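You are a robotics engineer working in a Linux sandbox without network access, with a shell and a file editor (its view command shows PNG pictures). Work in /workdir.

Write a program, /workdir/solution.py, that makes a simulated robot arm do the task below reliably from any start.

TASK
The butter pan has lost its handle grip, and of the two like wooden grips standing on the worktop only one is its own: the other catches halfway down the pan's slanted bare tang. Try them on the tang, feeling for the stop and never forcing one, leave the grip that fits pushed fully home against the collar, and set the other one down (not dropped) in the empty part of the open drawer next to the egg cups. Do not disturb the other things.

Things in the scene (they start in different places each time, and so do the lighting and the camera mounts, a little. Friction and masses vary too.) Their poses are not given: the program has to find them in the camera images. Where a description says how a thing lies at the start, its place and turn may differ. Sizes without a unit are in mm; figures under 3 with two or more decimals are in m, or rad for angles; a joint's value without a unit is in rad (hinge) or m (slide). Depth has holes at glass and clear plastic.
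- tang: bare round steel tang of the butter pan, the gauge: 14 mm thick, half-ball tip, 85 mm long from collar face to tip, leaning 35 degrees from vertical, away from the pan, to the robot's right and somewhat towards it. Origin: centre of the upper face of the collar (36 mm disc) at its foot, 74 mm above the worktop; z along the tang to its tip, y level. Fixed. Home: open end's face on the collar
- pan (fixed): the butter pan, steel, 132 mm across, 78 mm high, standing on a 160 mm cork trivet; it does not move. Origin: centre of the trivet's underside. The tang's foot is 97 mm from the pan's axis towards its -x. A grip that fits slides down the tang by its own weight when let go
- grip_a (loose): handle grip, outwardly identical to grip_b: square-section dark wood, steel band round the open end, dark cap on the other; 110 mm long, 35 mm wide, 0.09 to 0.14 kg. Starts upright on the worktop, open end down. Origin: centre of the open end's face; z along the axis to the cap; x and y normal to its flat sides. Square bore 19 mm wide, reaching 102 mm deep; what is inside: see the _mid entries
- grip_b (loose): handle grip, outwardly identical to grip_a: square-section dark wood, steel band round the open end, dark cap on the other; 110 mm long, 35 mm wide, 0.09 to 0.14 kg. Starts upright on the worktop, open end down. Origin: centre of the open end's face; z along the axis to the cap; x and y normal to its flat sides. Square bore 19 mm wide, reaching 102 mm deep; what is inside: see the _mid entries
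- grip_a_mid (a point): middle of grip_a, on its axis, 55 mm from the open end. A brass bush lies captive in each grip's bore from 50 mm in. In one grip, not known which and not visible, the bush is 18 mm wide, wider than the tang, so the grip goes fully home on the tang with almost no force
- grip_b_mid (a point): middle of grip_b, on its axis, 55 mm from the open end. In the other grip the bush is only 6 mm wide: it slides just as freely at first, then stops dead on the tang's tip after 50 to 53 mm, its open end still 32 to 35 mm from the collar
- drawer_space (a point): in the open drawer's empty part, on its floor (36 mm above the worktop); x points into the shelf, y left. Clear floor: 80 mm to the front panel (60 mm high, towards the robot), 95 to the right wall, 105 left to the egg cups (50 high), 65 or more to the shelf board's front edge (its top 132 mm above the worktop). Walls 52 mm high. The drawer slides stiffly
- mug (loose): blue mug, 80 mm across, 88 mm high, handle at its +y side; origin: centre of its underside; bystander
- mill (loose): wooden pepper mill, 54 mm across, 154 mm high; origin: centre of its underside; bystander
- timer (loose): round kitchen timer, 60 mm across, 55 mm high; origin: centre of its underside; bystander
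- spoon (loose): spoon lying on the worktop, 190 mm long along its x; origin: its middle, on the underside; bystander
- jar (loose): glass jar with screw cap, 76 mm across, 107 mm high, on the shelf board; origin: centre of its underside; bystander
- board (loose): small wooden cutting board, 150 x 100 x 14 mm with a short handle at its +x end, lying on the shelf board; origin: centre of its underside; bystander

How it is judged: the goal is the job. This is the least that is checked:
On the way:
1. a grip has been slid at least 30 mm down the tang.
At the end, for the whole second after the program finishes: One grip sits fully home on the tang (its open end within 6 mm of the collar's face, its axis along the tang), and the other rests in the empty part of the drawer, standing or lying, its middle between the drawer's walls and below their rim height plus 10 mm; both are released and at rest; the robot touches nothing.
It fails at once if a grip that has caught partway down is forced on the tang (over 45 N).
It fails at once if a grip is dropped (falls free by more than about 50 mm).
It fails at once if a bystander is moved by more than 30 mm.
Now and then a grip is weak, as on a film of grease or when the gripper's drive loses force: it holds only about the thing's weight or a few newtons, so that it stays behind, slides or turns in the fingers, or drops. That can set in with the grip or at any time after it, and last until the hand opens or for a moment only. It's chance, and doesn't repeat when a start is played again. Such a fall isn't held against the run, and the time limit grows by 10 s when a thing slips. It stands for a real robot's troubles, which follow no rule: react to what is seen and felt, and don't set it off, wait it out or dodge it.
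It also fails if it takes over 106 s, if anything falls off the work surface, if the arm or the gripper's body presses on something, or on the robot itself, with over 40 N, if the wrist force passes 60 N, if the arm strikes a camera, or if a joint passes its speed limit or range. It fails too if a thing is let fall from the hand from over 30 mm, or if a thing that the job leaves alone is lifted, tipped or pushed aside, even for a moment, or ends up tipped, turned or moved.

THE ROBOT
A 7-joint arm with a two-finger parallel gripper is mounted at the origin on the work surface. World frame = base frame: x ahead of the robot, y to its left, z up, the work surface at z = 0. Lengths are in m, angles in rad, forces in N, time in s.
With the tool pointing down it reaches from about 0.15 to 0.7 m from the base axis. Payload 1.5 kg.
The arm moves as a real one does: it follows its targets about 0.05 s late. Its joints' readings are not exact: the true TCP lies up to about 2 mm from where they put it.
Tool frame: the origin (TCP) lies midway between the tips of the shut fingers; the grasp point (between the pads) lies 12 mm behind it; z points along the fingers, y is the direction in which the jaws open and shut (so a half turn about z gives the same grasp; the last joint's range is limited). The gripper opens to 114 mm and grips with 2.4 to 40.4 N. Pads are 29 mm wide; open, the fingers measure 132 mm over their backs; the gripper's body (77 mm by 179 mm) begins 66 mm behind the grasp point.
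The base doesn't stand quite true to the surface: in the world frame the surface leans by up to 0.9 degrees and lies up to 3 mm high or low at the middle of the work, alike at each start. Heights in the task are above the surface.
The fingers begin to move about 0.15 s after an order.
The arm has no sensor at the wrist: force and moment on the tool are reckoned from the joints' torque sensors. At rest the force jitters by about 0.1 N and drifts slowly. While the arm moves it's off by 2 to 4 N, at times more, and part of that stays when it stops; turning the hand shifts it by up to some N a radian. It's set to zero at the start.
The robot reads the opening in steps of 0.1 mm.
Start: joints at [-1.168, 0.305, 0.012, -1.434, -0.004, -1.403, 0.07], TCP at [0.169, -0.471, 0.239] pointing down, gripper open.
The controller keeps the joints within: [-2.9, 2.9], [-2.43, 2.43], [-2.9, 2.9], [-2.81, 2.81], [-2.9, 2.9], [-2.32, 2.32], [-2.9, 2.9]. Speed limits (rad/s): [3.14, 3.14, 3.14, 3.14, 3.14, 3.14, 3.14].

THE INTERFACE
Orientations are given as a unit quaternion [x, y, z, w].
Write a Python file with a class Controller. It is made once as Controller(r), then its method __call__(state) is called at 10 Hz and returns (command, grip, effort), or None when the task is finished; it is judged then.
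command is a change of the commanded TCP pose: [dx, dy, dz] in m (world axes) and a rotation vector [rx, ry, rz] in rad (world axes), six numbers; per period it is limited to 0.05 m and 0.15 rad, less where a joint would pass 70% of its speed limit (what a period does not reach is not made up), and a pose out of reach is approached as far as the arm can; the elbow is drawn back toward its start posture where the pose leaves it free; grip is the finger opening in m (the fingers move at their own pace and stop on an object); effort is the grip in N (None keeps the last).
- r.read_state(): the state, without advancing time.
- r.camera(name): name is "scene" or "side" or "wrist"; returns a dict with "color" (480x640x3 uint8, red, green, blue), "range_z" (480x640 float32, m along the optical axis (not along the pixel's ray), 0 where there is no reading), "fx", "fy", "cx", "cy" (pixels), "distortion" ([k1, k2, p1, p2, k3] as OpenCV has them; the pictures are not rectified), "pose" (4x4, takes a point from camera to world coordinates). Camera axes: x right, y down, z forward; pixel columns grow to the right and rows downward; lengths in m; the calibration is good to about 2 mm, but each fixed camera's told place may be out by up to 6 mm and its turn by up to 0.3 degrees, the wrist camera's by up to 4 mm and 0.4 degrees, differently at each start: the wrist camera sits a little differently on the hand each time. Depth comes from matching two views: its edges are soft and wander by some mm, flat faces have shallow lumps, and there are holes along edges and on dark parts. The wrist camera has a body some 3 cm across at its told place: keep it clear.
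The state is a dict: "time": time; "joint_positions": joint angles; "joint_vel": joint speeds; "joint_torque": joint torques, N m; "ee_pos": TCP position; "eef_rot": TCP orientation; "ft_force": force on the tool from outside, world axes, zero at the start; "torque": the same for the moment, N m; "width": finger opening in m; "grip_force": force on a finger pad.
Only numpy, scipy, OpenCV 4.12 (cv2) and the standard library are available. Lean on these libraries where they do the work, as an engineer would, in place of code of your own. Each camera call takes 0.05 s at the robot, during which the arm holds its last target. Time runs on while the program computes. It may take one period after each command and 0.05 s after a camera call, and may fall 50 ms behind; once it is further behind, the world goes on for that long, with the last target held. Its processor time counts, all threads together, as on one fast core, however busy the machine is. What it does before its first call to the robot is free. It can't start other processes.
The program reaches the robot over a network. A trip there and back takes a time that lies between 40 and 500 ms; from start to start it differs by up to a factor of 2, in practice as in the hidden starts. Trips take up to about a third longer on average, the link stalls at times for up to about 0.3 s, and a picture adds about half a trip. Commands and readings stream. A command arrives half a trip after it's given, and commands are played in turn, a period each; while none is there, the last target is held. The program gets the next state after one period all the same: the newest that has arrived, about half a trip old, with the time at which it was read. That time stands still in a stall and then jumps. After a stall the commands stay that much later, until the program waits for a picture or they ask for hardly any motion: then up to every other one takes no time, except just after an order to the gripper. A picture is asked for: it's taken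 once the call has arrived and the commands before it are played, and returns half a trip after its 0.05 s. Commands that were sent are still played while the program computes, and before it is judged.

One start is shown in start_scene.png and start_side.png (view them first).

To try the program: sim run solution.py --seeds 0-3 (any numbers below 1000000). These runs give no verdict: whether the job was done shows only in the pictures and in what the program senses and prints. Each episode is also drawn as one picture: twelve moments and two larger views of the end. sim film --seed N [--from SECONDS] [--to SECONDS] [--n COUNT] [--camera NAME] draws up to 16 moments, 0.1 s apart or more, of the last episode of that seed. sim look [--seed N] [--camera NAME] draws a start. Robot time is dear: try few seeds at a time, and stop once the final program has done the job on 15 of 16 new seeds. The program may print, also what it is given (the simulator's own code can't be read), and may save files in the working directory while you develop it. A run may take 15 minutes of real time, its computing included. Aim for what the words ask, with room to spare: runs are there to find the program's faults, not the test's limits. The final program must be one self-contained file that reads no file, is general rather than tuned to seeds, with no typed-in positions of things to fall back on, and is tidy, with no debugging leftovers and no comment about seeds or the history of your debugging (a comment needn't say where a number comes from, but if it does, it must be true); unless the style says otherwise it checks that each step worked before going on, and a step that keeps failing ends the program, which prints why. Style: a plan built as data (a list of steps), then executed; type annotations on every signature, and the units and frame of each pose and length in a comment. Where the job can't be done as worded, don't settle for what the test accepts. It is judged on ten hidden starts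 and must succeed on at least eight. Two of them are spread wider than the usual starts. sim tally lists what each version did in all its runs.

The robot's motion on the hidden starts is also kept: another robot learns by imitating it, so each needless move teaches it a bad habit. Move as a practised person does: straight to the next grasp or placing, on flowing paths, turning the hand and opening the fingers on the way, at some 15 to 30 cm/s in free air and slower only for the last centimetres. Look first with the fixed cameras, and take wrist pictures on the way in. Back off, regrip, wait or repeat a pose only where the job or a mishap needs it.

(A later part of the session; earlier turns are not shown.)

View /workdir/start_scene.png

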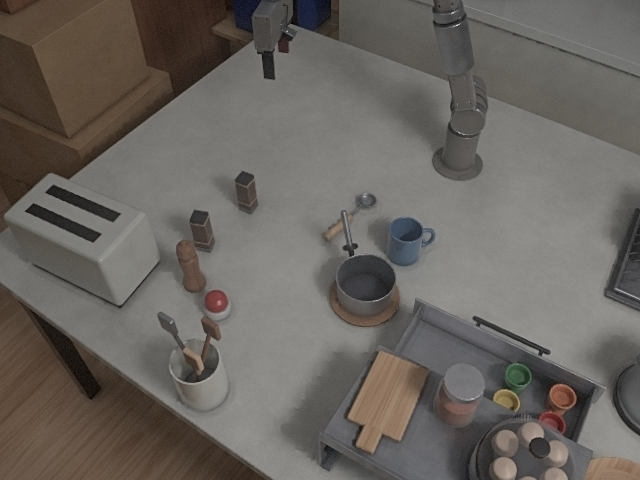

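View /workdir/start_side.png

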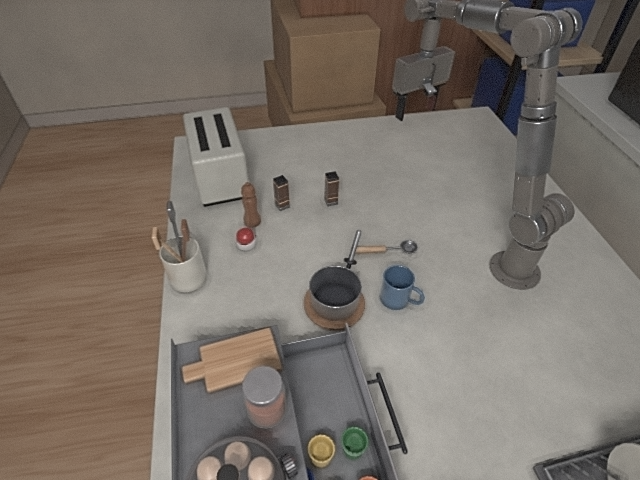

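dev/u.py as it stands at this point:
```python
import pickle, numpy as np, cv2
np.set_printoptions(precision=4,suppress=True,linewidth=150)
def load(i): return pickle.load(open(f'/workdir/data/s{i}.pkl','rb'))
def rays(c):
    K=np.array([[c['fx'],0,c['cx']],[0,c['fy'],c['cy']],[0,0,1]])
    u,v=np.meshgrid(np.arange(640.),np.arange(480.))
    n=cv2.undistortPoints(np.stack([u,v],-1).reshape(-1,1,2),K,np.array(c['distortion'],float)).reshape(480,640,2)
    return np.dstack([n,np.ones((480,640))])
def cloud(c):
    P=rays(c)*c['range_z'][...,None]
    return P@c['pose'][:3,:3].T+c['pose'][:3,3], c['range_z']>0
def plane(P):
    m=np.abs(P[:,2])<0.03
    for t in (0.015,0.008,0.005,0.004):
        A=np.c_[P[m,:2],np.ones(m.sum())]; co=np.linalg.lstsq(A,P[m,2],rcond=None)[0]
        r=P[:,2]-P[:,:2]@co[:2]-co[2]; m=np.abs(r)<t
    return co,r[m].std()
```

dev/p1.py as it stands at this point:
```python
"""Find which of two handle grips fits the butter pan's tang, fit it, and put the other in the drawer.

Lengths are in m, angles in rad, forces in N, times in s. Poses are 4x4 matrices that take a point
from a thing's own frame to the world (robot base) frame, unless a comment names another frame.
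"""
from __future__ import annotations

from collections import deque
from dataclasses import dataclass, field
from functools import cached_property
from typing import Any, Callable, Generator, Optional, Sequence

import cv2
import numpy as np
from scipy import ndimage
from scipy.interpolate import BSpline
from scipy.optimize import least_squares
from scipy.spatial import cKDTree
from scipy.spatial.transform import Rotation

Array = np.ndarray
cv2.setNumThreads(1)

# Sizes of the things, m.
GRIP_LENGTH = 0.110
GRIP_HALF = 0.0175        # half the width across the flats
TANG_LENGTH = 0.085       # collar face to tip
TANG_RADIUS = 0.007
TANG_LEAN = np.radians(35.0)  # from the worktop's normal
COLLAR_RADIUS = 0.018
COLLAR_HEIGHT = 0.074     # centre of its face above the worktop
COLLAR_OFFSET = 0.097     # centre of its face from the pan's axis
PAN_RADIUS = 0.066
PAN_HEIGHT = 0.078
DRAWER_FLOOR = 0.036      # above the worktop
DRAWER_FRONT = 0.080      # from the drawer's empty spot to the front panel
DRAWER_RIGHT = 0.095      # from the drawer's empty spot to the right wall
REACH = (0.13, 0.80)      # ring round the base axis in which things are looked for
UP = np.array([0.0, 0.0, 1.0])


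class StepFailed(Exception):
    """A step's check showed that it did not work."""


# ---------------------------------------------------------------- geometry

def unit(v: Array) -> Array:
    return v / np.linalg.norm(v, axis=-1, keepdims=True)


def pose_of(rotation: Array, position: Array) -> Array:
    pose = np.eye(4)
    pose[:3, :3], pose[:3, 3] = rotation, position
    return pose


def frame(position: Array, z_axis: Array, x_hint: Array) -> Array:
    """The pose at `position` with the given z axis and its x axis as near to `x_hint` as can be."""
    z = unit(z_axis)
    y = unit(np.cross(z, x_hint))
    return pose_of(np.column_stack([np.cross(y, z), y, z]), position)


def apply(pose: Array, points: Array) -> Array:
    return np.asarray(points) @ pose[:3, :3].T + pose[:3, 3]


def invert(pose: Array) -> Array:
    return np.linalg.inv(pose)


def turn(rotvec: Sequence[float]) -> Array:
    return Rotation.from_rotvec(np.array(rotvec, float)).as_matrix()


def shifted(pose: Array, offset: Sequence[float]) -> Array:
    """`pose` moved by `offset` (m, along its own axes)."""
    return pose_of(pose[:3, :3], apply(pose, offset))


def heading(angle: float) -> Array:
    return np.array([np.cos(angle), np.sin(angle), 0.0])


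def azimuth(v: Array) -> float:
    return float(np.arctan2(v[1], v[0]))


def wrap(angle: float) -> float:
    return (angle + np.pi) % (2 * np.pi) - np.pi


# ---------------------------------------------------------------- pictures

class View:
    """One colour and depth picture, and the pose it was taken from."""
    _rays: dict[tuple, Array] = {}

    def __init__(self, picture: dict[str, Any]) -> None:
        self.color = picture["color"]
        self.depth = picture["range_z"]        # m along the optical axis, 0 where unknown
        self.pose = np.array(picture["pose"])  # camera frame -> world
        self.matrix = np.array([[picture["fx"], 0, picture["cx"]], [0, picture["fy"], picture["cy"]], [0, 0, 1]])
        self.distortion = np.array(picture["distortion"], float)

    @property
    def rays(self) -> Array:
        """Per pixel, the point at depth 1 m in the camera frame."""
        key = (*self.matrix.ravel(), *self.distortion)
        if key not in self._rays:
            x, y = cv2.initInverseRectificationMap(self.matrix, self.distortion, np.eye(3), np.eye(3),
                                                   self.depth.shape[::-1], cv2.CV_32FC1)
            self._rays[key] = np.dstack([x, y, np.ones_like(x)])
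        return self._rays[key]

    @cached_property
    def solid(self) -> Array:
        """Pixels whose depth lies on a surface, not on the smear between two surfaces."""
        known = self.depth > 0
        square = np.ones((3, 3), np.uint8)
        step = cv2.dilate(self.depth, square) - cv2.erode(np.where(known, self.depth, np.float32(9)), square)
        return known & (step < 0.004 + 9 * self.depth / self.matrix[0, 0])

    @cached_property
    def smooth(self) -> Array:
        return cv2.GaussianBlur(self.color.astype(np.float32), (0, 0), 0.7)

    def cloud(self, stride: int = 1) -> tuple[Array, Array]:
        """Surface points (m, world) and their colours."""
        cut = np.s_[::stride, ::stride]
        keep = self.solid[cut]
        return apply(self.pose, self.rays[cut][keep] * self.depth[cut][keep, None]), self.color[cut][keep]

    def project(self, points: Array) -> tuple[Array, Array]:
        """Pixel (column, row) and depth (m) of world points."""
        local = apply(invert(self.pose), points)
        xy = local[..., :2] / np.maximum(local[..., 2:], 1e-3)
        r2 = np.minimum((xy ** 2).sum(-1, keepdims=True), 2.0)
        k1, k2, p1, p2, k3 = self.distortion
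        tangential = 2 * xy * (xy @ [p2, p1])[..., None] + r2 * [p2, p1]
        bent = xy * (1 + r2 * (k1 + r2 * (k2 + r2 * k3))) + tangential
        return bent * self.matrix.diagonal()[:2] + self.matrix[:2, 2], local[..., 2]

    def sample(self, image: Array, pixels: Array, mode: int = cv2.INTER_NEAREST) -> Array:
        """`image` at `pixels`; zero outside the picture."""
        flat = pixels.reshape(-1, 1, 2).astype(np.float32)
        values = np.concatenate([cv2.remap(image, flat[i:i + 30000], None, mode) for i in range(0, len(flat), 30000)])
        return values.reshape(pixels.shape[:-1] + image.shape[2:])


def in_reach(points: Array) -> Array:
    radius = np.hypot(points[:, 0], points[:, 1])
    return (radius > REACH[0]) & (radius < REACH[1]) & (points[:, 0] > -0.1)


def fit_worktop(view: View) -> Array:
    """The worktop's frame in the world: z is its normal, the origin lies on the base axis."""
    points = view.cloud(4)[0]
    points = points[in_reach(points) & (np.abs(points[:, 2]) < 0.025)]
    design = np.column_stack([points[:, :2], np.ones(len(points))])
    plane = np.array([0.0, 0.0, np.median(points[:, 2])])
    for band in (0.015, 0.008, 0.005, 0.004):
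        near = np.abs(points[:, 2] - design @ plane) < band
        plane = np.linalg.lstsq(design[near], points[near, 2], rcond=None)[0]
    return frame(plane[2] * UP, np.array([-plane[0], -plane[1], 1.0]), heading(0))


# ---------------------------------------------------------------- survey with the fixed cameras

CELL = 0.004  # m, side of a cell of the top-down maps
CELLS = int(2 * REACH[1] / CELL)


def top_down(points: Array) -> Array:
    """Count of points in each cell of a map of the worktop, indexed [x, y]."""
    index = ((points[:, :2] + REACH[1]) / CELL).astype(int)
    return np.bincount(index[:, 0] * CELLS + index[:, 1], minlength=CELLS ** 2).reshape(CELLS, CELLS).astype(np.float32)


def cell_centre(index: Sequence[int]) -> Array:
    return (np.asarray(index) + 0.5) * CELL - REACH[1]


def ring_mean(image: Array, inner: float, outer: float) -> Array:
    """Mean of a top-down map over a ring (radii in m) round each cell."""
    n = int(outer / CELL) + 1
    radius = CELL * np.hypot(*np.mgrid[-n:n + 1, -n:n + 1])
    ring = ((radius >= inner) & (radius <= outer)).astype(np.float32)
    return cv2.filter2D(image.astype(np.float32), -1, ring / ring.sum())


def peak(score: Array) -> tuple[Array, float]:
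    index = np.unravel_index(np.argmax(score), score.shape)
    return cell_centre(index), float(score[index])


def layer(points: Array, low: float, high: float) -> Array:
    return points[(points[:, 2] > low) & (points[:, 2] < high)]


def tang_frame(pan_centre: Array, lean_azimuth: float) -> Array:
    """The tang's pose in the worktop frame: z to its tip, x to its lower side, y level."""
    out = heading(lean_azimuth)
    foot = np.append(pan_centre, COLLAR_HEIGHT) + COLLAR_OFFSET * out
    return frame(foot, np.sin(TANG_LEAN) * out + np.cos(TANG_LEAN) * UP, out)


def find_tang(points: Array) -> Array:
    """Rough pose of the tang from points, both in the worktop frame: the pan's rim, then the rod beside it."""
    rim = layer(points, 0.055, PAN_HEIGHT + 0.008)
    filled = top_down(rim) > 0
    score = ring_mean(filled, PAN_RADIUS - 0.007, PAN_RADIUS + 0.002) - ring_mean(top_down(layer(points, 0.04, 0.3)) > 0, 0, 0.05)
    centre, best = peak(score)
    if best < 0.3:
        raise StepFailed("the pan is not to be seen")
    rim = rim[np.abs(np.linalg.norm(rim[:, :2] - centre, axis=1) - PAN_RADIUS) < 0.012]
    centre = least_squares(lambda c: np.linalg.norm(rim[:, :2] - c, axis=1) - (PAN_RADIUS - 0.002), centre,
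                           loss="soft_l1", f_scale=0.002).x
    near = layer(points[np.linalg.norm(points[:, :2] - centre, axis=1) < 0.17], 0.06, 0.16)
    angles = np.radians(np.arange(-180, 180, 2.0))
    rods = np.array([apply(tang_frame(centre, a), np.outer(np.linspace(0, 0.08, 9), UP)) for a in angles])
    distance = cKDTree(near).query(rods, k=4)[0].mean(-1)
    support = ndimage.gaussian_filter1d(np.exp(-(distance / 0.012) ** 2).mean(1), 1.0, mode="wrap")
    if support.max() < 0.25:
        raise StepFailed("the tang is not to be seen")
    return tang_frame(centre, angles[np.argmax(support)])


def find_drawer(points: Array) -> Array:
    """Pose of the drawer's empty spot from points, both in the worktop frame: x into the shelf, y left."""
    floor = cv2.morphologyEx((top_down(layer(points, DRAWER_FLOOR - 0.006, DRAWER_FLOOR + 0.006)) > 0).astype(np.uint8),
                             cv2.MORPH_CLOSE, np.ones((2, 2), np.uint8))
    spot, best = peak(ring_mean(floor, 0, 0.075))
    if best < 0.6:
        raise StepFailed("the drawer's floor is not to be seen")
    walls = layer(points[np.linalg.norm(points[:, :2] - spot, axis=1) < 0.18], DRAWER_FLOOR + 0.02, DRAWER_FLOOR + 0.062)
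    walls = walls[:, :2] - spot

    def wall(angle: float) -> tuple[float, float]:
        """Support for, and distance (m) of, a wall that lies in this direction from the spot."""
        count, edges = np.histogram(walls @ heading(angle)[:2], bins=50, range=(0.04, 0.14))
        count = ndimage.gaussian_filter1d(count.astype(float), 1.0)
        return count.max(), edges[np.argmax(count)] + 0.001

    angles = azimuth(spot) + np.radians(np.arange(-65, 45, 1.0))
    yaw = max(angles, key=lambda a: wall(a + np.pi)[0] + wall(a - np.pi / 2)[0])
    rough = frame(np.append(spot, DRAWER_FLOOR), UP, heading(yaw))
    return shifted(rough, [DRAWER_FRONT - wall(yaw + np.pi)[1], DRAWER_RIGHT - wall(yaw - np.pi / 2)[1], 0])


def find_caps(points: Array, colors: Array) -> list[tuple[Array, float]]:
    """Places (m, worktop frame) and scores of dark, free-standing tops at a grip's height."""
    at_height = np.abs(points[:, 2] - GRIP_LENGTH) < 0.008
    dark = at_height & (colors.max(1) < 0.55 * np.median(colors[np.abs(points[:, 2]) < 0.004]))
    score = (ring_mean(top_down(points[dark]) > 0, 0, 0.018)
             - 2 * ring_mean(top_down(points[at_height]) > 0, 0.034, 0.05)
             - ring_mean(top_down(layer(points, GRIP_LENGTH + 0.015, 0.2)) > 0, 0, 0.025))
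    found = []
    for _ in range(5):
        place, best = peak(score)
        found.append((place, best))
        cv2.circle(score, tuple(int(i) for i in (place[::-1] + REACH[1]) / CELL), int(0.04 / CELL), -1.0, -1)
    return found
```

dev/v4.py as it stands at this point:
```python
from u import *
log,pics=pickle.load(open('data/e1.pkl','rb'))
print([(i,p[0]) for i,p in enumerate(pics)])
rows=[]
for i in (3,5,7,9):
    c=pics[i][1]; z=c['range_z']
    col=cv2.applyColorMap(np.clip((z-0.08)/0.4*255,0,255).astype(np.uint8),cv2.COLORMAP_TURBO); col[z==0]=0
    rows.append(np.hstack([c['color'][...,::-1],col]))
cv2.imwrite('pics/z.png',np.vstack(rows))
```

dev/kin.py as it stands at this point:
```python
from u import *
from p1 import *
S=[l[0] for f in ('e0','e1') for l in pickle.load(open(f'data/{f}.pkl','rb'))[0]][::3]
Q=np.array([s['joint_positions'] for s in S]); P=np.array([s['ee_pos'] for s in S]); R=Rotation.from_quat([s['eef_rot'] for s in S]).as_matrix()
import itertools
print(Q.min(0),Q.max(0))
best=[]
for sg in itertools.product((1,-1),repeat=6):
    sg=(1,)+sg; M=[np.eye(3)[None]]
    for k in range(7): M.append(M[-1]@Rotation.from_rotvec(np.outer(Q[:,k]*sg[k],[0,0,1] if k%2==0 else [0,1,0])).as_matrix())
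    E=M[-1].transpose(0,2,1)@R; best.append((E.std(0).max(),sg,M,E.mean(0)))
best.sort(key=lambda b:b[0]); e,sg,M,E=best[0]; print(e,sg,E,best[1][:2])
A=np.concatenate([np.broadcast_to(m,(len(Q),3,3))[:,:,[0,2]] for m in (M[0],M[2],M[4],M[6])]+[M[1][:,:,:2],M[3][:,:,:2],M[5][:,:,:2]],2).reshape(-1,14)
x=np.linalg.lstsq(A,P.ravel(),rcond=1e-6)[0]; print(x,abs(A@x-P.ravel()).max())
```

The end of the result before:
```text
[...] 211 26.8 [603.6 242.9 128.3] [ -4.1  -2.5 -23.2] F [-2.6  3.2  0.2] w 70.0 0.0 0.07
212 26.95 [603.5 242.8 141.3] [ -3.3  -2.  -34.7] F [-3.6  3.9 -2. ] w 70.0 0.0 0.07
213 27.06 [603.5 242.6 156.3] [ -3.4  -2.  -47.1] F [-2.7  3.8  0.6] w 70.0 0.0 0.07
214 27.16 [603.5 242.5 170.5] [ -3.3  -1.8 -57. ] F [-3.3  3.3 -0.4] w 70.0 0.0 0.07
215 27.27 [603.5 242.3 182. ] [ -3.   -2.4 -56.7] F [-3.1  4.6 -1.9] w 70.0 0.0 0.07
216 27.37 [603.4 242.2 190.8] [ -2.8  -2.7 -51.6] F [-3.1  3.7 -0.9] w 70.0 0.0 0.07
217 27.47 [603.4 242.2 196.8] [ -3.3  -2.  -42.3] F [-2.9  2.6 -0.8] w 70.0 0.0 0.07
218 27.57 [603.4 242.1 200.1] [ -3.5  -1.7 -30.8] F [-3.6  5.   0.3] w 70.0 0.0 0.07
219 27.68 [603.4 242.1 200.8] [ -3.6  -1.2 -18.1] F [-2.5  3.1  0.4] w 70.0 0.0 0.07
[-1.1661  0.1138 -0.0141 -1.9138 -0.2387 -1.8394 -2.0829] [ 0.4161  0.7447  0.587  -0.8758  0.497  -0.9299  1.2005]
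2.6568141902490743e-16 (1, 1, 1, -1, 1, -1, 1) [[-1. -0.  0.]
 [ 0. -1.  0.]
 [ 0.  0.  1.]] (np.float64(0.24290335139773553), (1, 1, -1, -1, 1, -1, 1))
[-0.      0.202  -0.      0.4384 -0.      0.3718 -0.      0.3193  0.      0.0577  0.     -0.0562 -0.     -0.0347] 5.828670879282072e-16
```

```bash
cd /workdir; cat > dev/v6.py <<'E'
from u import *
rows=[]
for f in ('e0','e1'):
  log,pics=pickle.load(open(f'data/{f}.pkl','rb'))
  r1=[];r2=[]
  for i,x,y in ((3,210,170),(7,205,150),(9,205,130),(7,195,215)):
    c=pics[i][1]; z=c['range_z']
    col=cv2.applyColorMap(np.clip((z-0.12)/0.3*255,0,255).astype(np.uint8),cv2.COLORMAP_TURBO); col[z==0]=0
    r1.append(c['color'][y:y+150,x:x+150,::-1]); r2.append(col[y:y+150,x:x+150])
  rows+=[np.hstack(r1),np.hstack(r2)]
cv2.imwrite('pics/z.png',cv2.resize(np.vstack(rows),None,fx=3,fy=3,interpolation=cv2.INTER_CUBIC))
E
python3 dev/v6.py
```

View /workdir/pics/z.png

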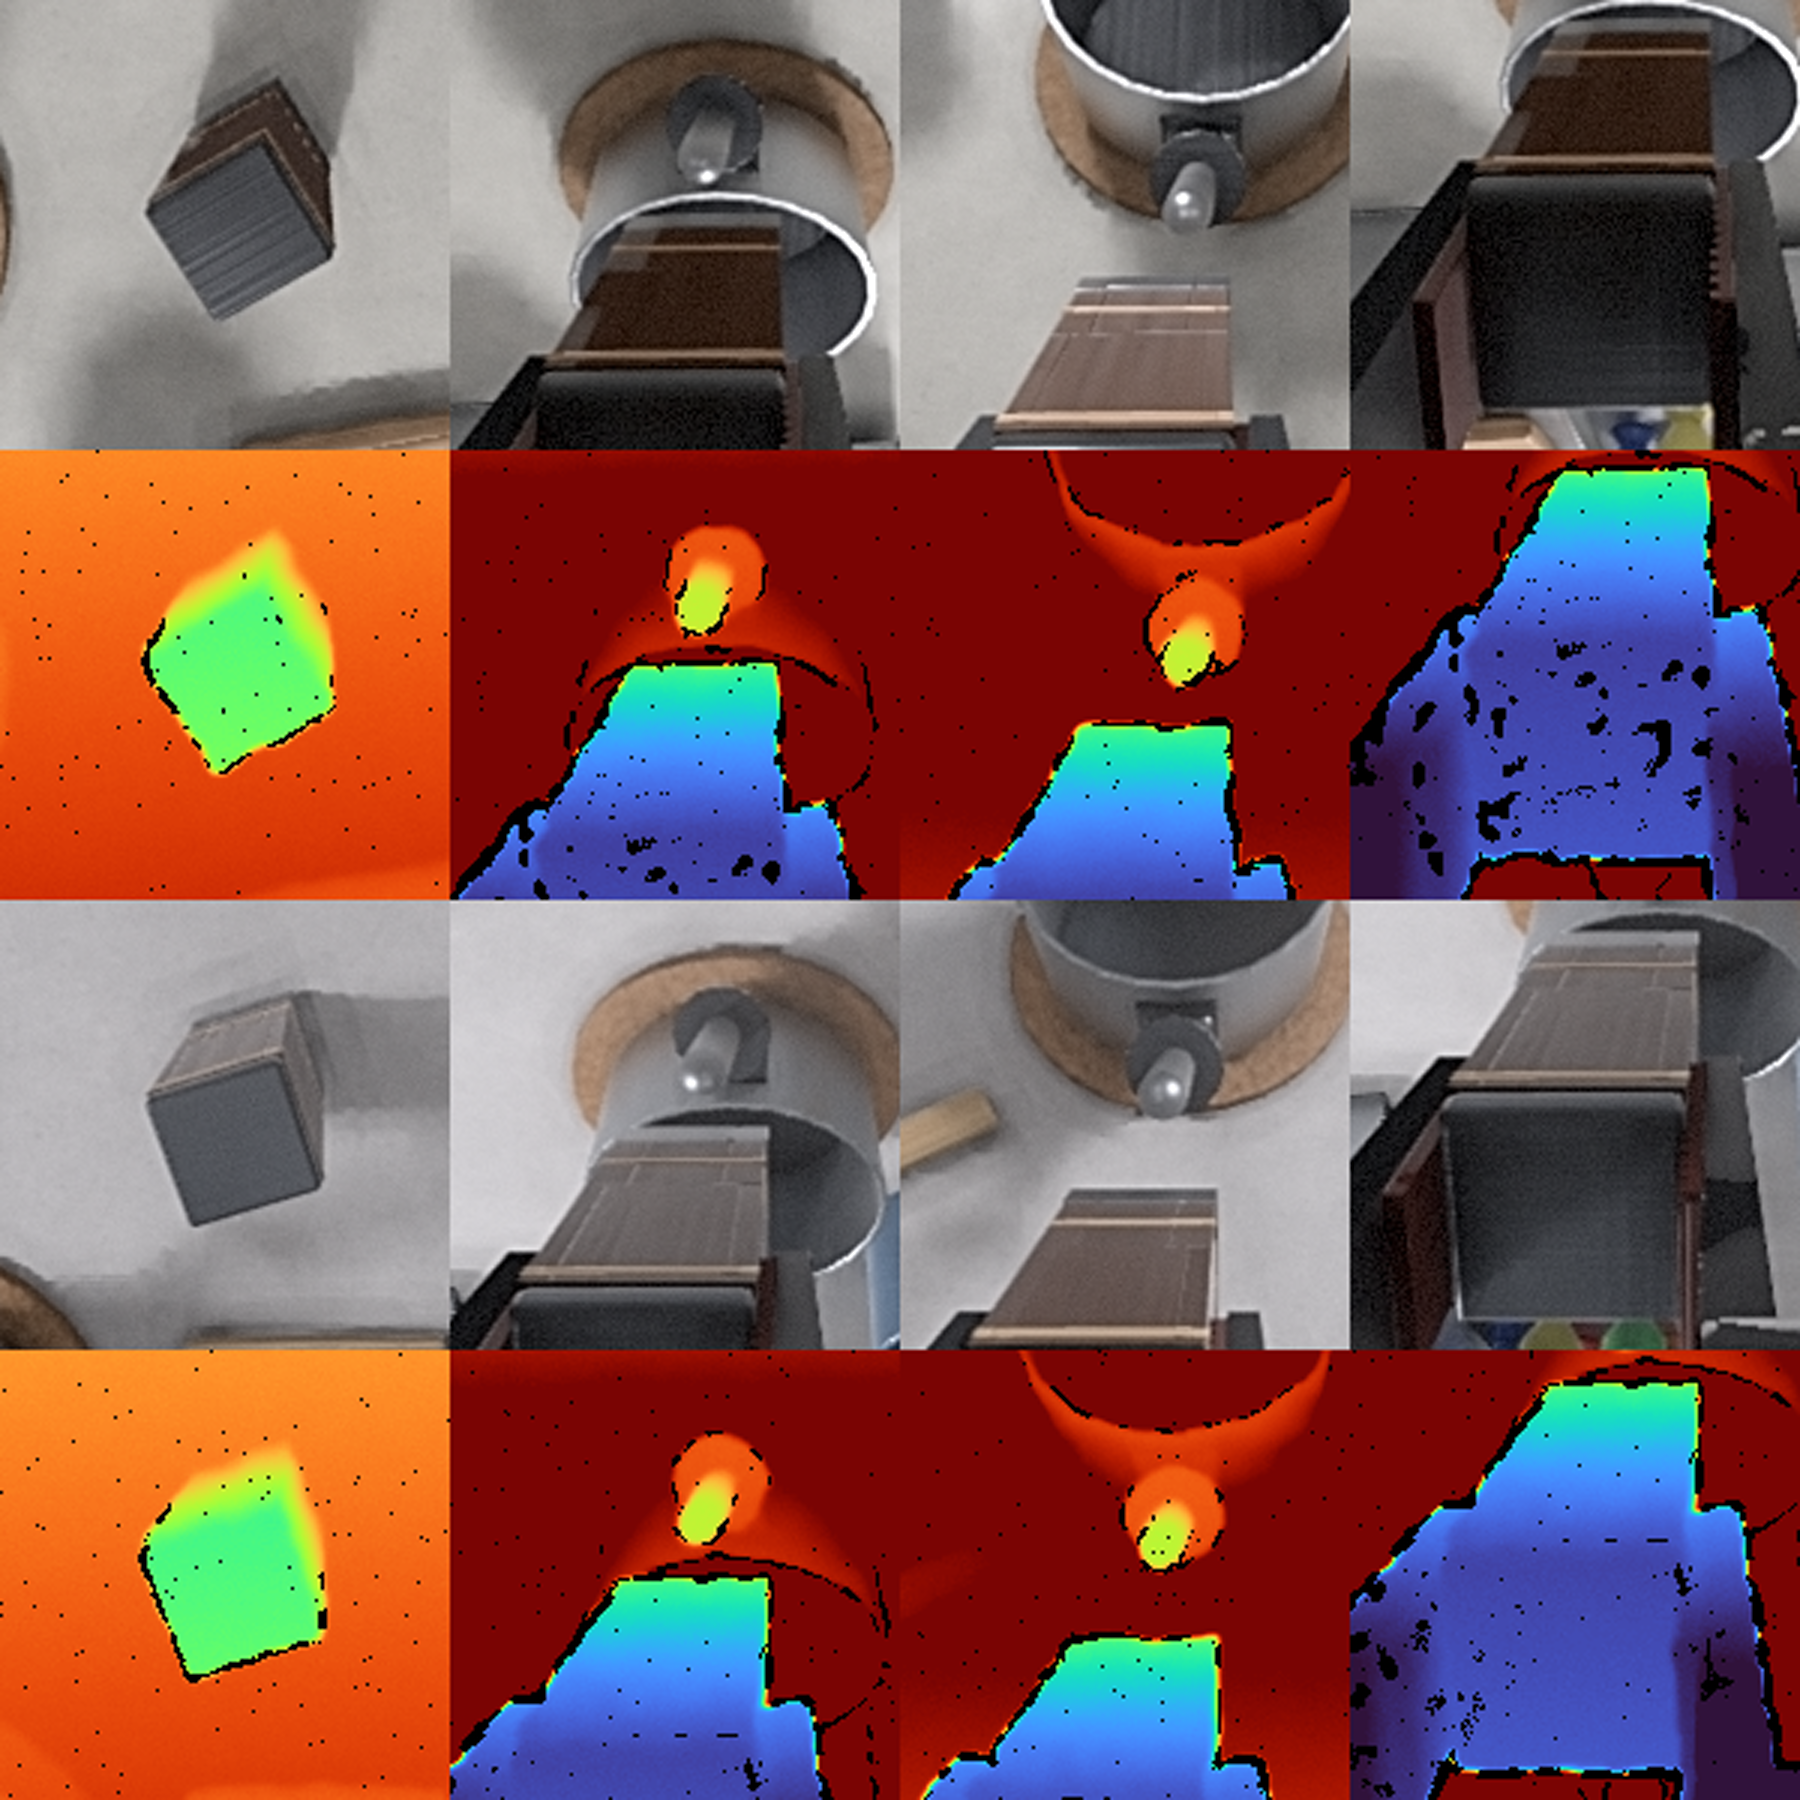

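```bash
cd /workdir; cat > dev/t2.py <<'E'
from u import pickle
from p1 import *
import time
def box_distance(local,centre,half,r=0.0):
    q=np.abs(local-centre)-(np.array(half)-r)
    return np.linalg.norm(np.maximum(q,0),axis=-1)+np.minimum(q.max(-1),0)-r
def gd(local): return box_distance(local,[0,0,0.055],[GRIP_HALF,GRIP_HALF,0.055],0.003)
def fit(points,guess,sig,dist):
    loc=apply(invert(guess),points); c=np.array([0,0,0.055]); sig=np.array(sig)
    def D(x): R=turn(x[3:]*sig[3:]); return pose_of(R,x[:3]*sig[:3]+c-R@c)
    x=np.zeros(6)
    for sc in (0.004,0.001):
        x=least_squares(lambda x: np.r_[dist(apply(invert(D(x)),loc)),0.001*x],x,loss='cauchy',f_scale=sc,max_nfev=15,xtol=1e-3,ftol=1e-4).x
    return guess@D(x)
ims=[];prof=[]
for f in ('e0','e1'):
    log,pics=pickle.load(open(f'data/{f}.pkl','rb'))
    s=pics[3][2]; tcp=pose_of(Rotation.from_quat(s['eef_rot']).as_matrix(),s['ee_pos']); M=invert(tcp)@pics[3][1]['pose']
    s=pics[1][2]; 
    for k in (2,3,5,7,9): 
        s=pics[k][2]; t_=pose_of(Rotation.from_quat(s['eef_rot']).as_matrix(),s['ee_pos']); m=invert(t_)@pics[k][1]['pose']; print(np.round(m[:3,3],5).tolist(),np.round(Rotation.from_matrix(m[:3,:3]).as_rotvec(),5).tolist())
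    P=[]
    for k in (0,1):
        v=View(pics[k][1]); W=fit_worktop(v); p=apply(invert(W),v.cloud()[0]); P.append(p[in_reach(p)])
    t0=find_tang(np.vstack(P)); print('rough',t0[:3,3],np.degrees(azimuth(t0[:3,2])))
    for k in (5,6,7,8,9):
        v=View(pics[k][1]); tcp=v.pose@invert(M); ok=v.depth>0
        p=apply(invert(tcp),v.cloud()[0])
        m=(abs(p[:,0])<0.04)&(p[:,2]>-0.05)&(p[:,2]<0.07)&(abs(p[:,1])<np.where(p[:,2]>0.006,0.03,0.011))
        g=pose_of(np.diag([1.,-1,-1]),[0,0,0.075]); t=time.time()
        h=fit(p[m][::5],g,[.005,.005,.005,.003,.05,.003],gd)
        print(f,k,'held',h[:3,3]*1e3,np.degrees(h[:3,2]),m.sum(),round(time.time()-t,3),gd(apply(invert(h),p[m])).std()*1e3)
        if k in(7,9):
            zs=np.arange(0,0.1101,0.001); pts=np.stack([np.c_[np.full_like(zs,GRIP_HALF),np.full_like(zs,y),zs] for y in (-.008,0,.008)])
            prof.append(v.sample(v.color,v.project(apply(tcp@h,pts))[0],cv2.INTER_LINEAR).mean(0))
        if k>5:
            W=fit_worktop(v); p=apply(invert(W),v.cloud()[0]); 
            c0=t0[:2,3]-COLLAR_OFFSET*unit(t0[:2,2]); a0=azimuth(t0[:3,2])
            def res(x,p):
                T=tang_frame(x[:2],x[2]); T[2,3]+=x[3]; l=apply(invert(T),p); r=np.hypot(l[:,0],l[:,1])
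                rod=np.hypot(r,l[:,2]-np.clip(l[:,2],0,TANG_LENGTH-TANG_RADIUS))-TANG_RADIUS
                disc=np.hypot(np.maximum(r-COLLAR_RADIUS+0.001,0),l[:,2])
                return np.minimum(abs(rod),disc)
            x=np.r_[c0,a0,0]; p=p[np.linalg.norm(p-t0[:3,3],axis=1)<0.2]; q=p[res(x,p)<0.015]
            q=q[apply(invert(t0),q)[:,2]>-0.008]
            for sc in (0.004,0.001): x=least_squares(res,x,args=(q,),loss='cauchy',f_scale=sc,x_scale=[1,1,7,1]).x
            T=tang_frame(x[:2],x[2]); T[2,3]+=x[3]
            print('    tang',apply(W@T,[0,0,0.085])*1e3,x[:2]*1e3,np.degrees(x[2]),x[3]*1e3,len(q),W[:3,2])
            if k in (7,9):
                im=np.zeros((500,1000,3),np.uint8); l=apply(invert(T),p)
                for a in l[(abs(l[:,1])<0.004)]: cv2.circle(im,(int(150+a[0]*4000),int(400-a[2]*4000)),1,(255,255,255))
                cv2.rectangle(im,(150-28,400-340),(150+28,400),(0,255,0))
                r=np.linalg.norm(p[:,:2]-x[:2],axis=1)
                for rr,z in zip(r,p[:,2]):
                    if rr<0.11 and 0<z<0.1: im[int(480-z*4000),int(500+rr*4000)]=255
                cv2.line(im,(500+264,0),(500+264,499),(0,255,0)); ims.append(im)
cv2.imwrite('pics/z.png',np.vstack([np.hstack(ims[:2]),np.hstack(ims[2:])]))
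for z in range(0,111,2): print(z,[ (int(p[z].mean()),int(100*(p[z][0]-p[z][2])/p[z].mean())) for p in prof])
E
python3 dev/t2.py
```

View /workdir/pics/z.png

```text
[0.07118, 0.01907, -0.16427] [-0.20201, -0.20148, 1.55797]
[0.07264, 0.01969, -0.16402] [-0.20188, -0.20099, 1.56186]
[0.07249, 0.01956, -0.16403] [-0.20202, -0.20097, 1.56136]
[0.07211, 0.01942, -0.1644] [-0.20117, -0.20094, 1.56053]
[0.07265, 0.01961, -0.16393] [-0.20191, -0.20102, 1.56106]
rough [ 0.5523 -0.1325  0.074 ] -98.0
e0 5 held [ 2.3619 -0.4219 75.8767] [  0.1319   0.6177 -57.2923] 6348 0.035 0.49621141917124184
e0 6 held [ 2.5242 -0.5101 75.9604] [  0.1538   0.9769 -57.2872] 5926 0.031 0.4891947929867591
    tang [ 547.9105 -181.5655  143.0154] [570.2592 -35.8046] -98.5886810653796 0.06752737190088472 464 [-0.004  -0.0113  0.9999]
e0 7 held [ 2.6416 -0.8643 75.9051] [  0.084    1.2651 -57.2817] 6040 0.026 0.48327963619889674
    tang [ 548.8216 -181.5069  143.1268] [569.4948 -35.4918] -97.92020226179638 0.1726526948827232 474 [-0.0041 -0.0114  0.9999]
e0 8 held [ 2.175   0.1193 75.9713] [  0.2481   0.1431 -57.2951] 6161 0.035 0.5115494357208692
    tang [ 547.8424 -183.999   140.9648] [567.7276 -38.189 ] -98.09623562896233 0.19958576118714597 475 [ 0.0045 -0.0107  0.9999]
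e0 9 held [ 2.1115 -1.2111 75.9693] [  0.2439   1.2617 -57.2814] 6082 0.024 0.5179924362599686
    tang [ 547.4991 -183.7341  141.1504] [572.8941 -38.807 ] -100.29323311005334 0.32203852188856635 501 [ 0.0045 -0.0108  0.9999]
[0.07129, 0.01856, -0.16413] [-0.20215, -0.20166, 1.55773]
[0.07264, 0.01971, -0.16403] [-0.2017, -0.201, 1.56187]
[0.07249, 0.01955, -0.16403] [-0.20201, -0.20097, 1.56135]
[0.07215, 0.01938, -0.16453] [-0.20093, -0.20094, 1.56045]
[0.0726, 0.01961, -0.16393] [-0.20189, -0.20112, 1.56108]
rough [ 0.4737 -0.1252  0.074 ] -96.00000000000001
e1 5 held [-0.5886 -2.635  76.6682] [  0.2799   0.0302 -57.2951] 6251 0.018 0.5186531903877682
e1 6 held [-0.3816 -2.4482 76.6968] [  0.247    0.0072 -57.2952] 6219 0.026 0.49439745452402
    tang [ 471.4541 -172.6659  142.8453] [478.852 -25.286] -92.85563695648901 -0.4024320779834144 470 [-0.001  -0.0127  0.9999]
e1 7 held [-0.4102 -2.3212 76.6598] [  0.2852   0.0731 -57.295 ] 6242 0.019 0.4904691972551473
    tang [ 471.1203 -172.6982  142.8395] [482.1219 -25.5658] -94.27505957379242 -0.3813661457713916 482 [-0.001  -0.0125  0.9999]
e1 8 held [-0.739  -2.6938 76.755 ] [  0.3139   0.0538 -57.2949] 6116 0.017 0.4788667083115675
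    tang [ 464.2414 -173.941   141.4363] [476.7511 -27.2768] -94.99217149143404 -0.43661830930436163 490 [ 0.0012 -0.0103  0.9999]
e1 9 held [-0.6113 -2.1298 76.7108] [  0.2137   0.0571 -57.2954] 5976 0.02 0.4852713979512507
    tang [ 464.3113 -173.68    141.5952] [476.0123 -26.9432] -94.6708238043559 -0.31071194054808904 481 [ 0.0012 -0.0103  0.9999]
0 [(91, 0), (111, 0), (128, -2), (138, -1)]
2 [(92, 1), (105, 0), (141, -2), (108, -2)]
4 [(90, 2), (107, 0), (143, -2), (86, -2)]
6 [(89, 4), (127, 0), (142, -2), (86, -2)]
8 [(83, 7), (167, 0), (139, -1), (90, -1)]
10 [(69, 14), (162, 2), (132, -1), (98, 0)]
12 [(49, 26), (146, 4), (121, 0), (116, 1)]
14 [(32, 51), (125, 8), (108, 1), (115, 3)]
16 [(31, 64), (117, 12), (101, 2), (104, 6)]
18 [(30, 74), (114, 15), (100, 3), (101, 8)]
20 [(30, 83), (114, 18), (101, 5), (100, 11)]
22 [(26, 107), (110, 21), (102, 6), (99, 14)]
24 [(25, 115), (107, 24), (99, 9), (93, 18)]
26 [(35, 89), (114, 25), (100, 11), (90, 23)]
28 [(57, 57), (168, 18), (106, 12), (118, 20)]
30 [(94, 36), (191, 16), (134, 11), (158, 17)]
32 [(85, 40), (170, 19), (111, 13), (180, 15)]
34 [(53, 61), (126, 24), (99, 13), (135, 20)]
36 [(26, 121), (109, 26), (98, 12), (102, 24)]
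38 [(25, 117), (106, 25), (100, 9), (88, 24)]
40 [(31, 93), (109, 24), (104, 7), (92, 20)]
42 [(31, 89), (109, 23), (103, 7), (96, 17)]
44 [(27, 101), (108, 22), (103, 6), (97, 16)]
46 [(29, 94), (107, 22), (101, 6), (96, 15)]
48 [(35, 77), (119, 20), (103, 6), (96, 16)]
50 [(34, 83), (124, 19), (108, 5), (97, 16)]
52 [(31, 90), (115, 21), (106, 5), (94, 17)]
54 [(30, 94), (105, 23), (104, 6), (92, 18)]
56 [(31, 89), (104, 24), (104, 6), (92, 18)]
58 [(28, 100), (104, 24), (103, 6), (90, 19)]
60 [(29, 94), (104, 25), (102, 6), (90, 20)]
62 [(29, 97), (104, 25), (102, 6), (91, 20)]
64 [(28, 100), (104, 25), (102, 6), (90, 20)]
66 [(31, 90), (105, 25), (101, 6), (88, 20)]
68 [(29, 95), (103, 26), (102, 6), (88, 20)]
70 [(32, 87), (102, 27), (101, 6), (88, 21)]
72 [(29, 98), (102, 27), (99, 6), (88, 21)]
74 [(31, 88), (99, 27), (99, 7), (88, 21)]
76 [(31, 91), (102, 27), (98, 6), (87, 22)]
78 [(31, 86), (103, 26), (98, 7), (87, 22)]
80 [(28, 98), (102, 27), (99, 6), (86, 23)]
82 [(28, 98), (99, 28), (98, 6), (87, 23)]
84 [(31, 92), (99, 28), (98, 6), (86, 23)]
86 [(24, 118), (99, 28), (98, 6), (82, 24)]
88 [(29, 98), (97, 29), (96, 6), (84, 24)]
90 [(28, 101), (98, 29), (95, 7), (82, 25)]
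92 [(23, 130), (93, 33), (93, 9), (79, 29)]
94 [(33, 98), (90, 41), (89, 15), (74, 41)]
96 [(102, 35), (173, 25), (136, 15), (149, 26)]
98 [(92, 38), (188, 25), (120, 19), (167, 25)]
100 [(26, 104), (122, 33), (91, 19), (96, 33)]
102 [(14, 111), (80, 33), (53, 16), (60, 31)]
104 [(56, 14), (54, 23), (47, 2), (30, 22)]
106 [(68, 2), (71, 2), (103, -3), (64, -2)]
108 [(52, 0), (70, -5), (85, -6), (55, -10)]
110 [(39, 0), (157, -3), (62, -8), (71, -10)]
```

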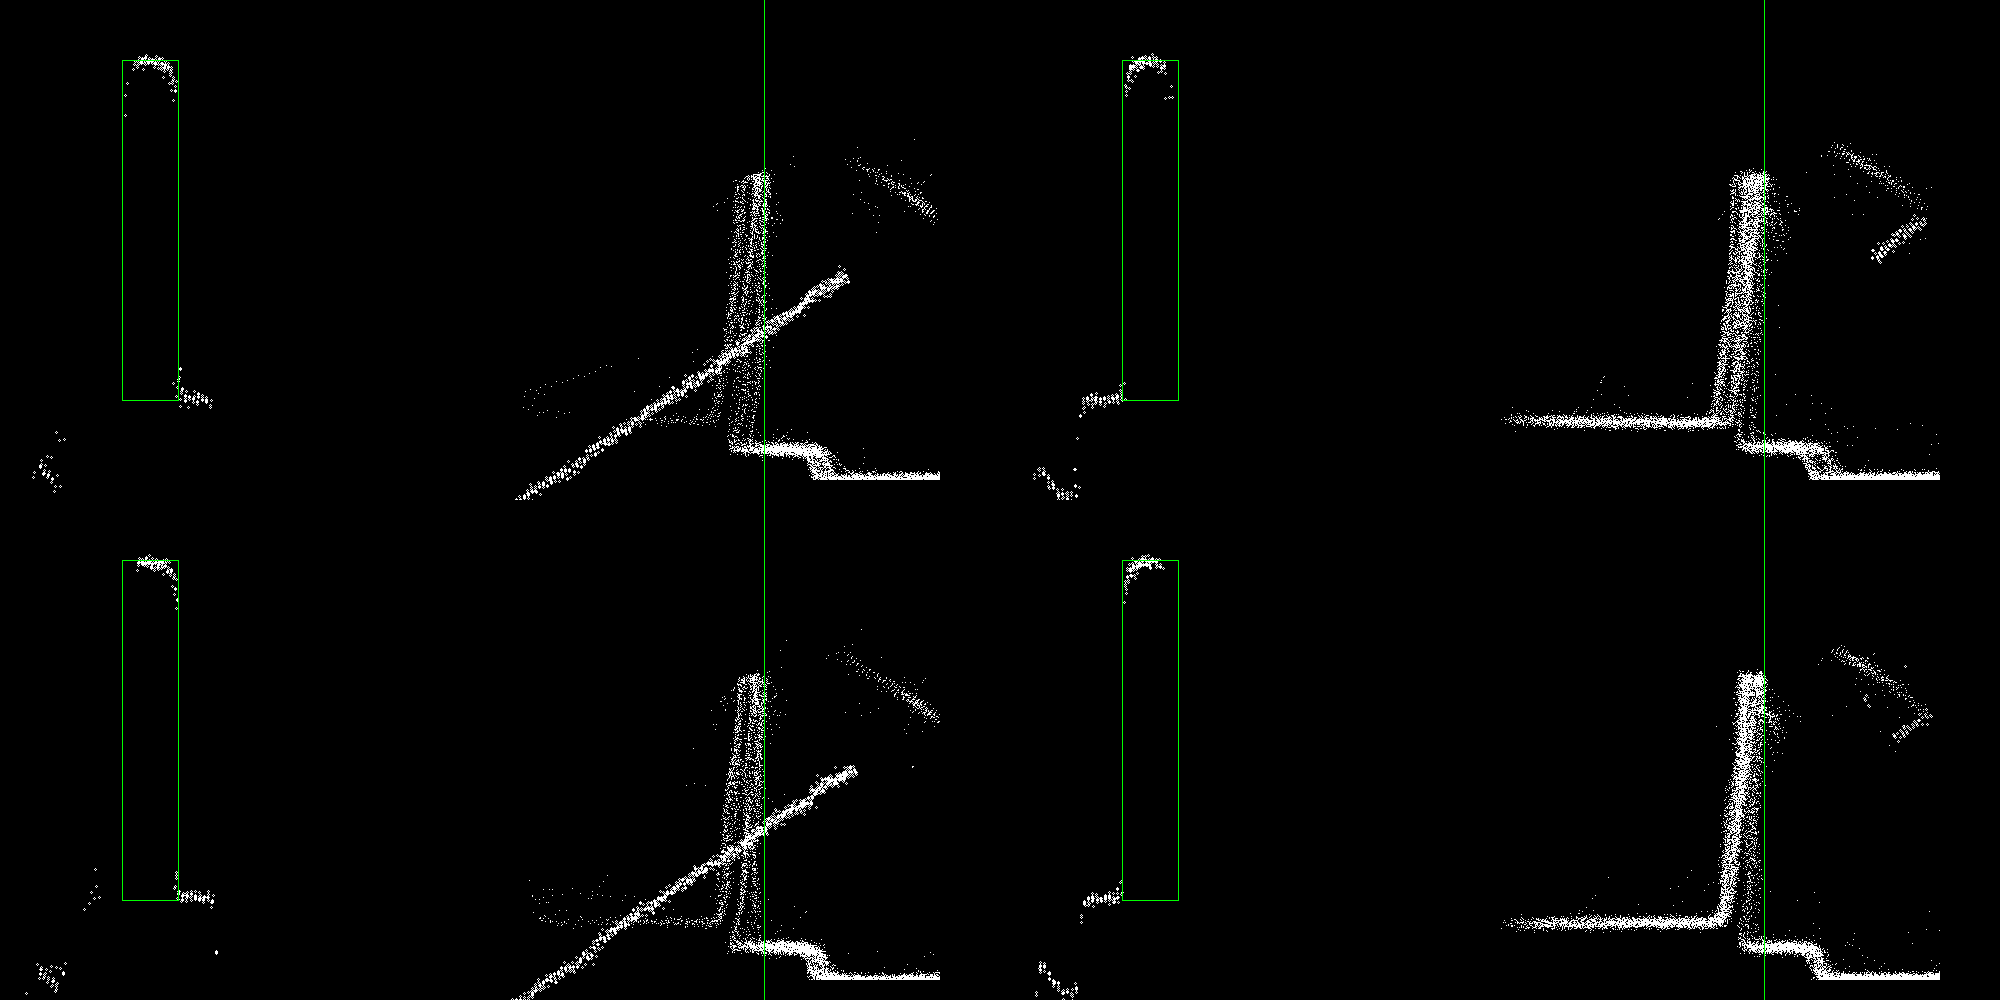

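```bash
cd /workdir; sed -i 's/^x=np.linalg/np.set_printoptions(precision=6); x=np.linalg/' dev/kin.py; python3 dev/kin.py | tail -1
cat > solution.py <<'E'
"""Find which of two handle grips fits the butter pan's tang, fit it, and put the other in the drawer.

The fixed cameras give rough poses. A wrist picture on each way in refines them by fitting the known
shapes to its depth. The held grip and the tang are measured in one picture, so the error of the
camera's mount drops out. The stop on the tang is felt; the command never runs more than a few mm
ahead of the hand near a stop, which bounds the force whatever the network's delay.

Lengths are in m, angles in rad, forces in N, times in s. A pose is a 4x4 matrix that takes a point
from a thing's own frame to the world (robot base) frame, unless its comment names another frame.
"""
from __future__ import annotations

from collections import Counter
from dataclasses import dataclass
from enum import Enum, auto
from functools import cached_property
from typing import Any, Callable, Generator, Iterable, NamedTuple, Optional, Sequence

import cv2
import numpy as np
from scipy import ndimage
from scipy.optimize import least_squares
from scipy.spatial import cKDTree
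from scipy.spatial.transform import Rotation

Array = np.ndarray
Motion = Generator[Array, None, Any]  # yields one change of the commanded TCP pose per period

# The things, m. A grip's frame: origin in its open end, z to the cap. The tang's frame: origin in the
# collar's face, z to the tip, x to its lower side, y level. The worktop's frame: z is height above it.
GRIP_LENGTH = 0.110
GRIP_HALF = 0.0175             # half the width across the flats
GRIP_MIDDLE = np.array([0.0, 0.0, GRIP_LENGTH / 2])  # grip frame
GRIP_LINES = (0.031, 0.097)    # two bright lines round the wood, from the open end
BUSH_DEPTH = 0.0515            # how far the wrong grip slides on
TANG_LENGTH = 0.085
TANG_RADIUS = 0.007
TANG_LEAN = np.radians(35.0)   # from the worktop's normal
COLLAR_RADIUS = 0.018
COLLAR_HEIGHT = 0.074          # above the worktop
COLLAR_OFFSET = 0.097          # from the pan's axis
PAN_RADIUS = 0.0645            # middle of the wall, at the rim
PAN_TAPER = 0.09               # radius lost per unit of height below the rim
PAN_HEIGHT = 0.078
DRAWER_FLOOR = 0.036           # above the worktop
DRAWER_RIM = 0.052             # above the floor
DRAWER_FRONT, DRAWER_BACK = 0.080, 0.065  # clear floor from the empty spot along -x and +x, drawer frame
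DRAWER_RIGHT, DRAWER_LEFT = 0.095, 0.105  # the same along -y and +y

# The robot.
PERIOD = 0.1
START_JOINTS = np.array([-1.168, 0.305, 0.012, -1.434, -0.004, -1.403, 0.07])
JOINT_RANGE = np.array([2.9, 2.43, 2.9, 2.81, 2.9, 2.32, 2.9])
JOINT_AXES = np.array([[0, 0, 1], [0, 1, 0], [0, 0, 1], [0, -1, 0], [0, 0, 1], [0, -1, 0], [0, 0, 1]], float)
LINKS = np.array([[0, 0.0577, 0.202], [0, 0, 0.4384], [0, -0.0562, 0], [0, 0, 0.3718],
                  [0, -0.0347, 0], [0, 0, 0.3193], [0, 0, 0]])  # m, each in the frame of the joint before it
WRIST_REACH = 0.785            # m, shoulder to wrist with the elbow still a little bent
CAMERA_PLACE = np.array([0.07249, 0.01956, -0.16403])   # m, tool frame, the wrist camera as told
CAMERA_TURN = np.array([-0.20202, -0.20097, 1.56136])   # its rotation vector, tool frame
PALM = 0.078                   # m, from the TCP back to the gripper's body
SEARCH_RING = (0.13, 0.88)     # m from the base axis, where things are looked for

# How it moves.
FREE_SPEED = 0.27              # m/s
NEAR_SPEED = 0.13              # m/s, into and out of tight places
FEEL_SPEED = 0.045             # m/s, where a contact is expected
TURN_SPEED = 1.3               # rad/s, of the hand
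JOINT_SPEED = 1.8              # rad/s
BLEND = 0.5                    # s, over which speed and direction change
OPENING = 0.062                # m, fingers on the way to and from a grip
EFFORT = 22.0                  # N
STOP_FORCE = 8.0               # N, a contact that counts as a stop
BUMP_FORCE = 24.0              # N, ends any motion
LEAD_AT_STOP = 0.009           # m the command may run past a place where a stop can come
LEAD = 0.018                   # m it may run ahead of the hand elsewhere on the tang
MARGIN = 0.028                 # m, wanted between the hand and other things
ATTEMPTS = 4                   # failures of one step that end the program

UP = np.array([0.0, 0.0, 1.0])
FLIP = np.diag([1.0, -1.0, -1.0])  # half a turn about x


class StepFailed(Exception):
    """A step's check showed that it did not work."""


class GripLost(StepFailed):
    """The grip is not where it was believed to be."""


# ---------------------------------------------------------------- geometry

def unit(v: Array) -> Array:
    return v / np.linalg.norm(v, axis=-1, keepdims=True)


def turn(rotvec: Sequence[float]) -> Array:
    return cv2.Rodrigues(np.array(rotvec, float))[0]


def turn_between(start: Array, end: Array) -> Array:
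    """Rotation vector (world axes) from one pose to another."""
    return Rotation.from_matrix(end[:3, :3] @ start[:3, :3].T).as_rotvec()


def pose_of(rotation: Array, position: Sequence[float]) -> Array:
    pose = np.eye(4)
    pose[:3, :3], pose[:3, 3] = rotation, position
    return pose


def frame(position: Array, z_axis: Array, x_hint: Array) -> Array:
    """The pose at `position` with the given z axis and its x axis as near to `x_hint` as can be."""
    z = unit(z_axis)
    y = unit(np.cross(z, x_hint))
    return pose_of(np.column_stack([np.cross(y, z), y, z]), position)


def apply(pose: Array, points: Sequence[float] | Array) -> Array:
    return np.asarray(points) @ pose[:3, :3].T + pose[:3, 3]


def invert(pose: Array) -> Array:
    return np.linalg.inv(pose)


def moved(pose: Array, offset: Array) -> Array:
    """`pose` moved by `offset` (m, world axes)."""
    return pose_of(pose[:3, :3], pose[:3, 3] + offset)


def shifted(pose: Array, offset: Sequence[float]) -> Array:
    """`pose` moved by `offset` (m, its own axes)."""
    return pose_of(pose[:3, :3], apply(pose, offset))


def turned(pose: Array, rotvec: Sequence[float], pivot: Sequence[float] = (0.0, 0.0, 0.0)) -> Array:
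    """`pose` turned about `pivot` (m); both are given in its own frame."""
    rotation = turn(rotvec)
    return pose @ pose_of(rotation, pivot - rotation @ pivot)


def heading(angle: float) -> Array:
    return np.array([np.cos(angle), np.sin(angle), 0.0])


def azimuth(v: Array) -> float:
    return float(np.arctan2(v[1], v[0]))


def wrap(angle: float) -> float:
    return (angle + np.pi) % (2 * np.pi) - np.pi


def tilt(pose: Array) -> float:
    """Angle between the tool's z axis and straight down."""
    return float(np.arccos(np.clip(-pose[2, 2], -1, 1)))


def box_surface(low: Sequence[float], high: Sequence[float], spacing: float) -> Array:
    """Points about `spacing` (m) apart on the faces of a box between two corners."""
    axes = [np.linspace(a, b, int(np.ceil((b - a) / spacing)) + 1) for a, b in zip(low, high)]
    points = np.stack(np.meshgrid(*axes), -1).reshape(-1, 3)
    return points[((points == low) | (points == high)).any(1)]


def grip_distance(points: Array) -> Array:
    """Signed distance (m) of points in a grip's frame from its surface; depth shows its edges rounded."""
    rounding = 0.003
    beyond = np.abs(points - GRIP_MIDDLE) - (np.array([GRIP_HALF, GRIP_HALF, GRIP_LENGTH / 2]) - rounding)
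    return np.linalg.norm(np.maximum(beyond, 0), axis=-1) + np.minimum(beyond.max(-1), 0) - rounding


def off_grip(points: Array, pose: Array) -> Array:
    """Signed distance (m) of points from a grip at `pose`, given in the same frame."""
    return grip_distance(apply(invert(pose), points))


def grip_faces() -> tuple[Array, Array]:
    """Points (m, grip frame) spread over a grip's faces, short of their edges, and their normals."""
    across = np.linspace(-0.012, 0.012, 4)
    side = np.array([[GRIP_HALF, y, z] for y in across for z in np.linspace(0.004, GRIP_LENGTH - 0.004, 13)])
    end = np.array([[x, y, 0.0] for x in across for y in across])
    faces = [(side @ turn(UP * a).T, heading(a)) for a in np.arange(4) * np.pi / 2]
    faces += [(end, -UP), (end + GRIP_LENGTH * UP, UP)]
    return np.vstack([p for p, _ in faces]), np.vstack([np.tile(n, (len(p), 1)) for p, n in faces])


FACE_POINTS, FACE_NORMALS = grip_faces()
GRIP_SHAPE = box_surface([-GRIP_HALF, -GRIP_HALF, 0], [GRIP_HALF, GRIP_HALF, GRIP_LENGTH], 0.012)  # m, grip frame
FINGER_SHAPE = box_surface([-0.0145, OPENING / 2, -PALM], [0.0145, OPENING / 2 + 0.010, 0], 0.010)  # m, tool frame
HAND_SHAPE = np.vstack([                                                                            # m, tool frame
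    FINGER_SHAPE, FINGER_SHAPE * [1, -1, 1],
    box_surface([-0.039, -0.090, -0.170], [0.039, 0.090, -PALM], 0.018),
    box_surface(CAMERA_PLACE - 0.018, CAMERA_PLACE + 0.018, 0.018),
    box_surface([-0.045, -0.045, -0.360], [0.045, 0.045, -0.170], 0.040)])
CAMERA_MOUNT = pose_of(turn(CAMERA_TURN), CAMERA_PLACE)  # camera frame -> tool frame


# ---------------------------------------------------------------- pictures

class View:
    """One colour and depth picture, and the pose it was taken from."""
    _rays: dict[tuple[float, ...], Array] = {}

    def __init__(self, picture: dict[str, Any]) -> None:
        self.color = picture["color"]
        self.depth = picture["range_z"]        # m along the optical axis, 0 where unknown
        self.pose = np.array(picture["pose"])  # camera frame -> world
        self.matrix = np.array([[picture["fx"], 0, picture["cx"]], [0, picture["fy"], picture["cy"]], [0, 0, 1]])
        self.distortion = np.array(picture["distortion"], float)

    @property
    def tcp(self) -> Array:
        """For a wrist picture, the TCP's pose when it was taken."""
        return self.pose @ invert(CAMERA_MOUNT)

    @cached_property
    def local(self) -> Array:
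        """Per pixel, the point seen (m, camera frame)."""
        key = (*self.matrix.ravel(), *self.distortion)
        if key not in self._rays:
            x, y = cv2.initInverseRectificationMap(self.matrix, self.distortion, np.eye(3), np.eye(3),
                                                   self.depth.shape[::-1], cv2.CV_32FC1)
            self._rays[key] = np.dstack([x, y, np.ones_like(x)])
        return self._rays[key] * self.depth[..., None]

    @cached_property
    def solid(self) -> Array:
        """Pixels whose depth lies on a surface, not on the smear between two surfaces."""
        known = self.depth > 0
        square = np.ones((3, 3), np.uint8)
        step = cv2.dilate(self.depth, square) - cv2.erode(np.where(known, self.depth, np.float32(9)), square)
        return known & (step < 0.004 + 9 * self.depth / self.matrix[0, 0])

    def cloud(self, stride: int = 1) -> tuple[Array, Array]:
        """Surface points (m, world) and their brightness."""
        cut = np.s_[::stride, ::stride]
        keep = self.solid[cut]
        points = cv2.transform(np.ascontiguousarray(self.local[cut]), self.pose[:3])
        return points[keep], cv2.cvtColor(self.color, cv2.COLOR_RGB2GRAY)[cut][keep]

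    def project(self, points: Array) -> tuple[Array, Array]:
        """Pixel (column, row) and depth (m) of world points."""
        local = apply(invert(self.pose), points)
        xy = local[..., :2] / np.maximum(local[..., 2:], 1e-3)
        r2 = np.minimum((xy ** 2).sum(-1, keepdims=True), 2.0)
        k1, k2, p1, p2, k3 = self.distortion
        bent = xy * (1 + r2 * (k1 + r2 * (k2 + r2 * k3)) + 2 * (xy @ [p2, p1])[..., None]) + r2 * [p2, p1]
        return bent * self.matrix.diagonal()[:2] + self.matrix[:2, 2], local[..., 2]

    def agreement(self, poses: Sequence[Array], tolerance: float) -> tuple[Array, Array]:
        """For a grip at each pose, the shares of its near side that are seen there and that are seen through."""
        poses = np.asarray(poses)
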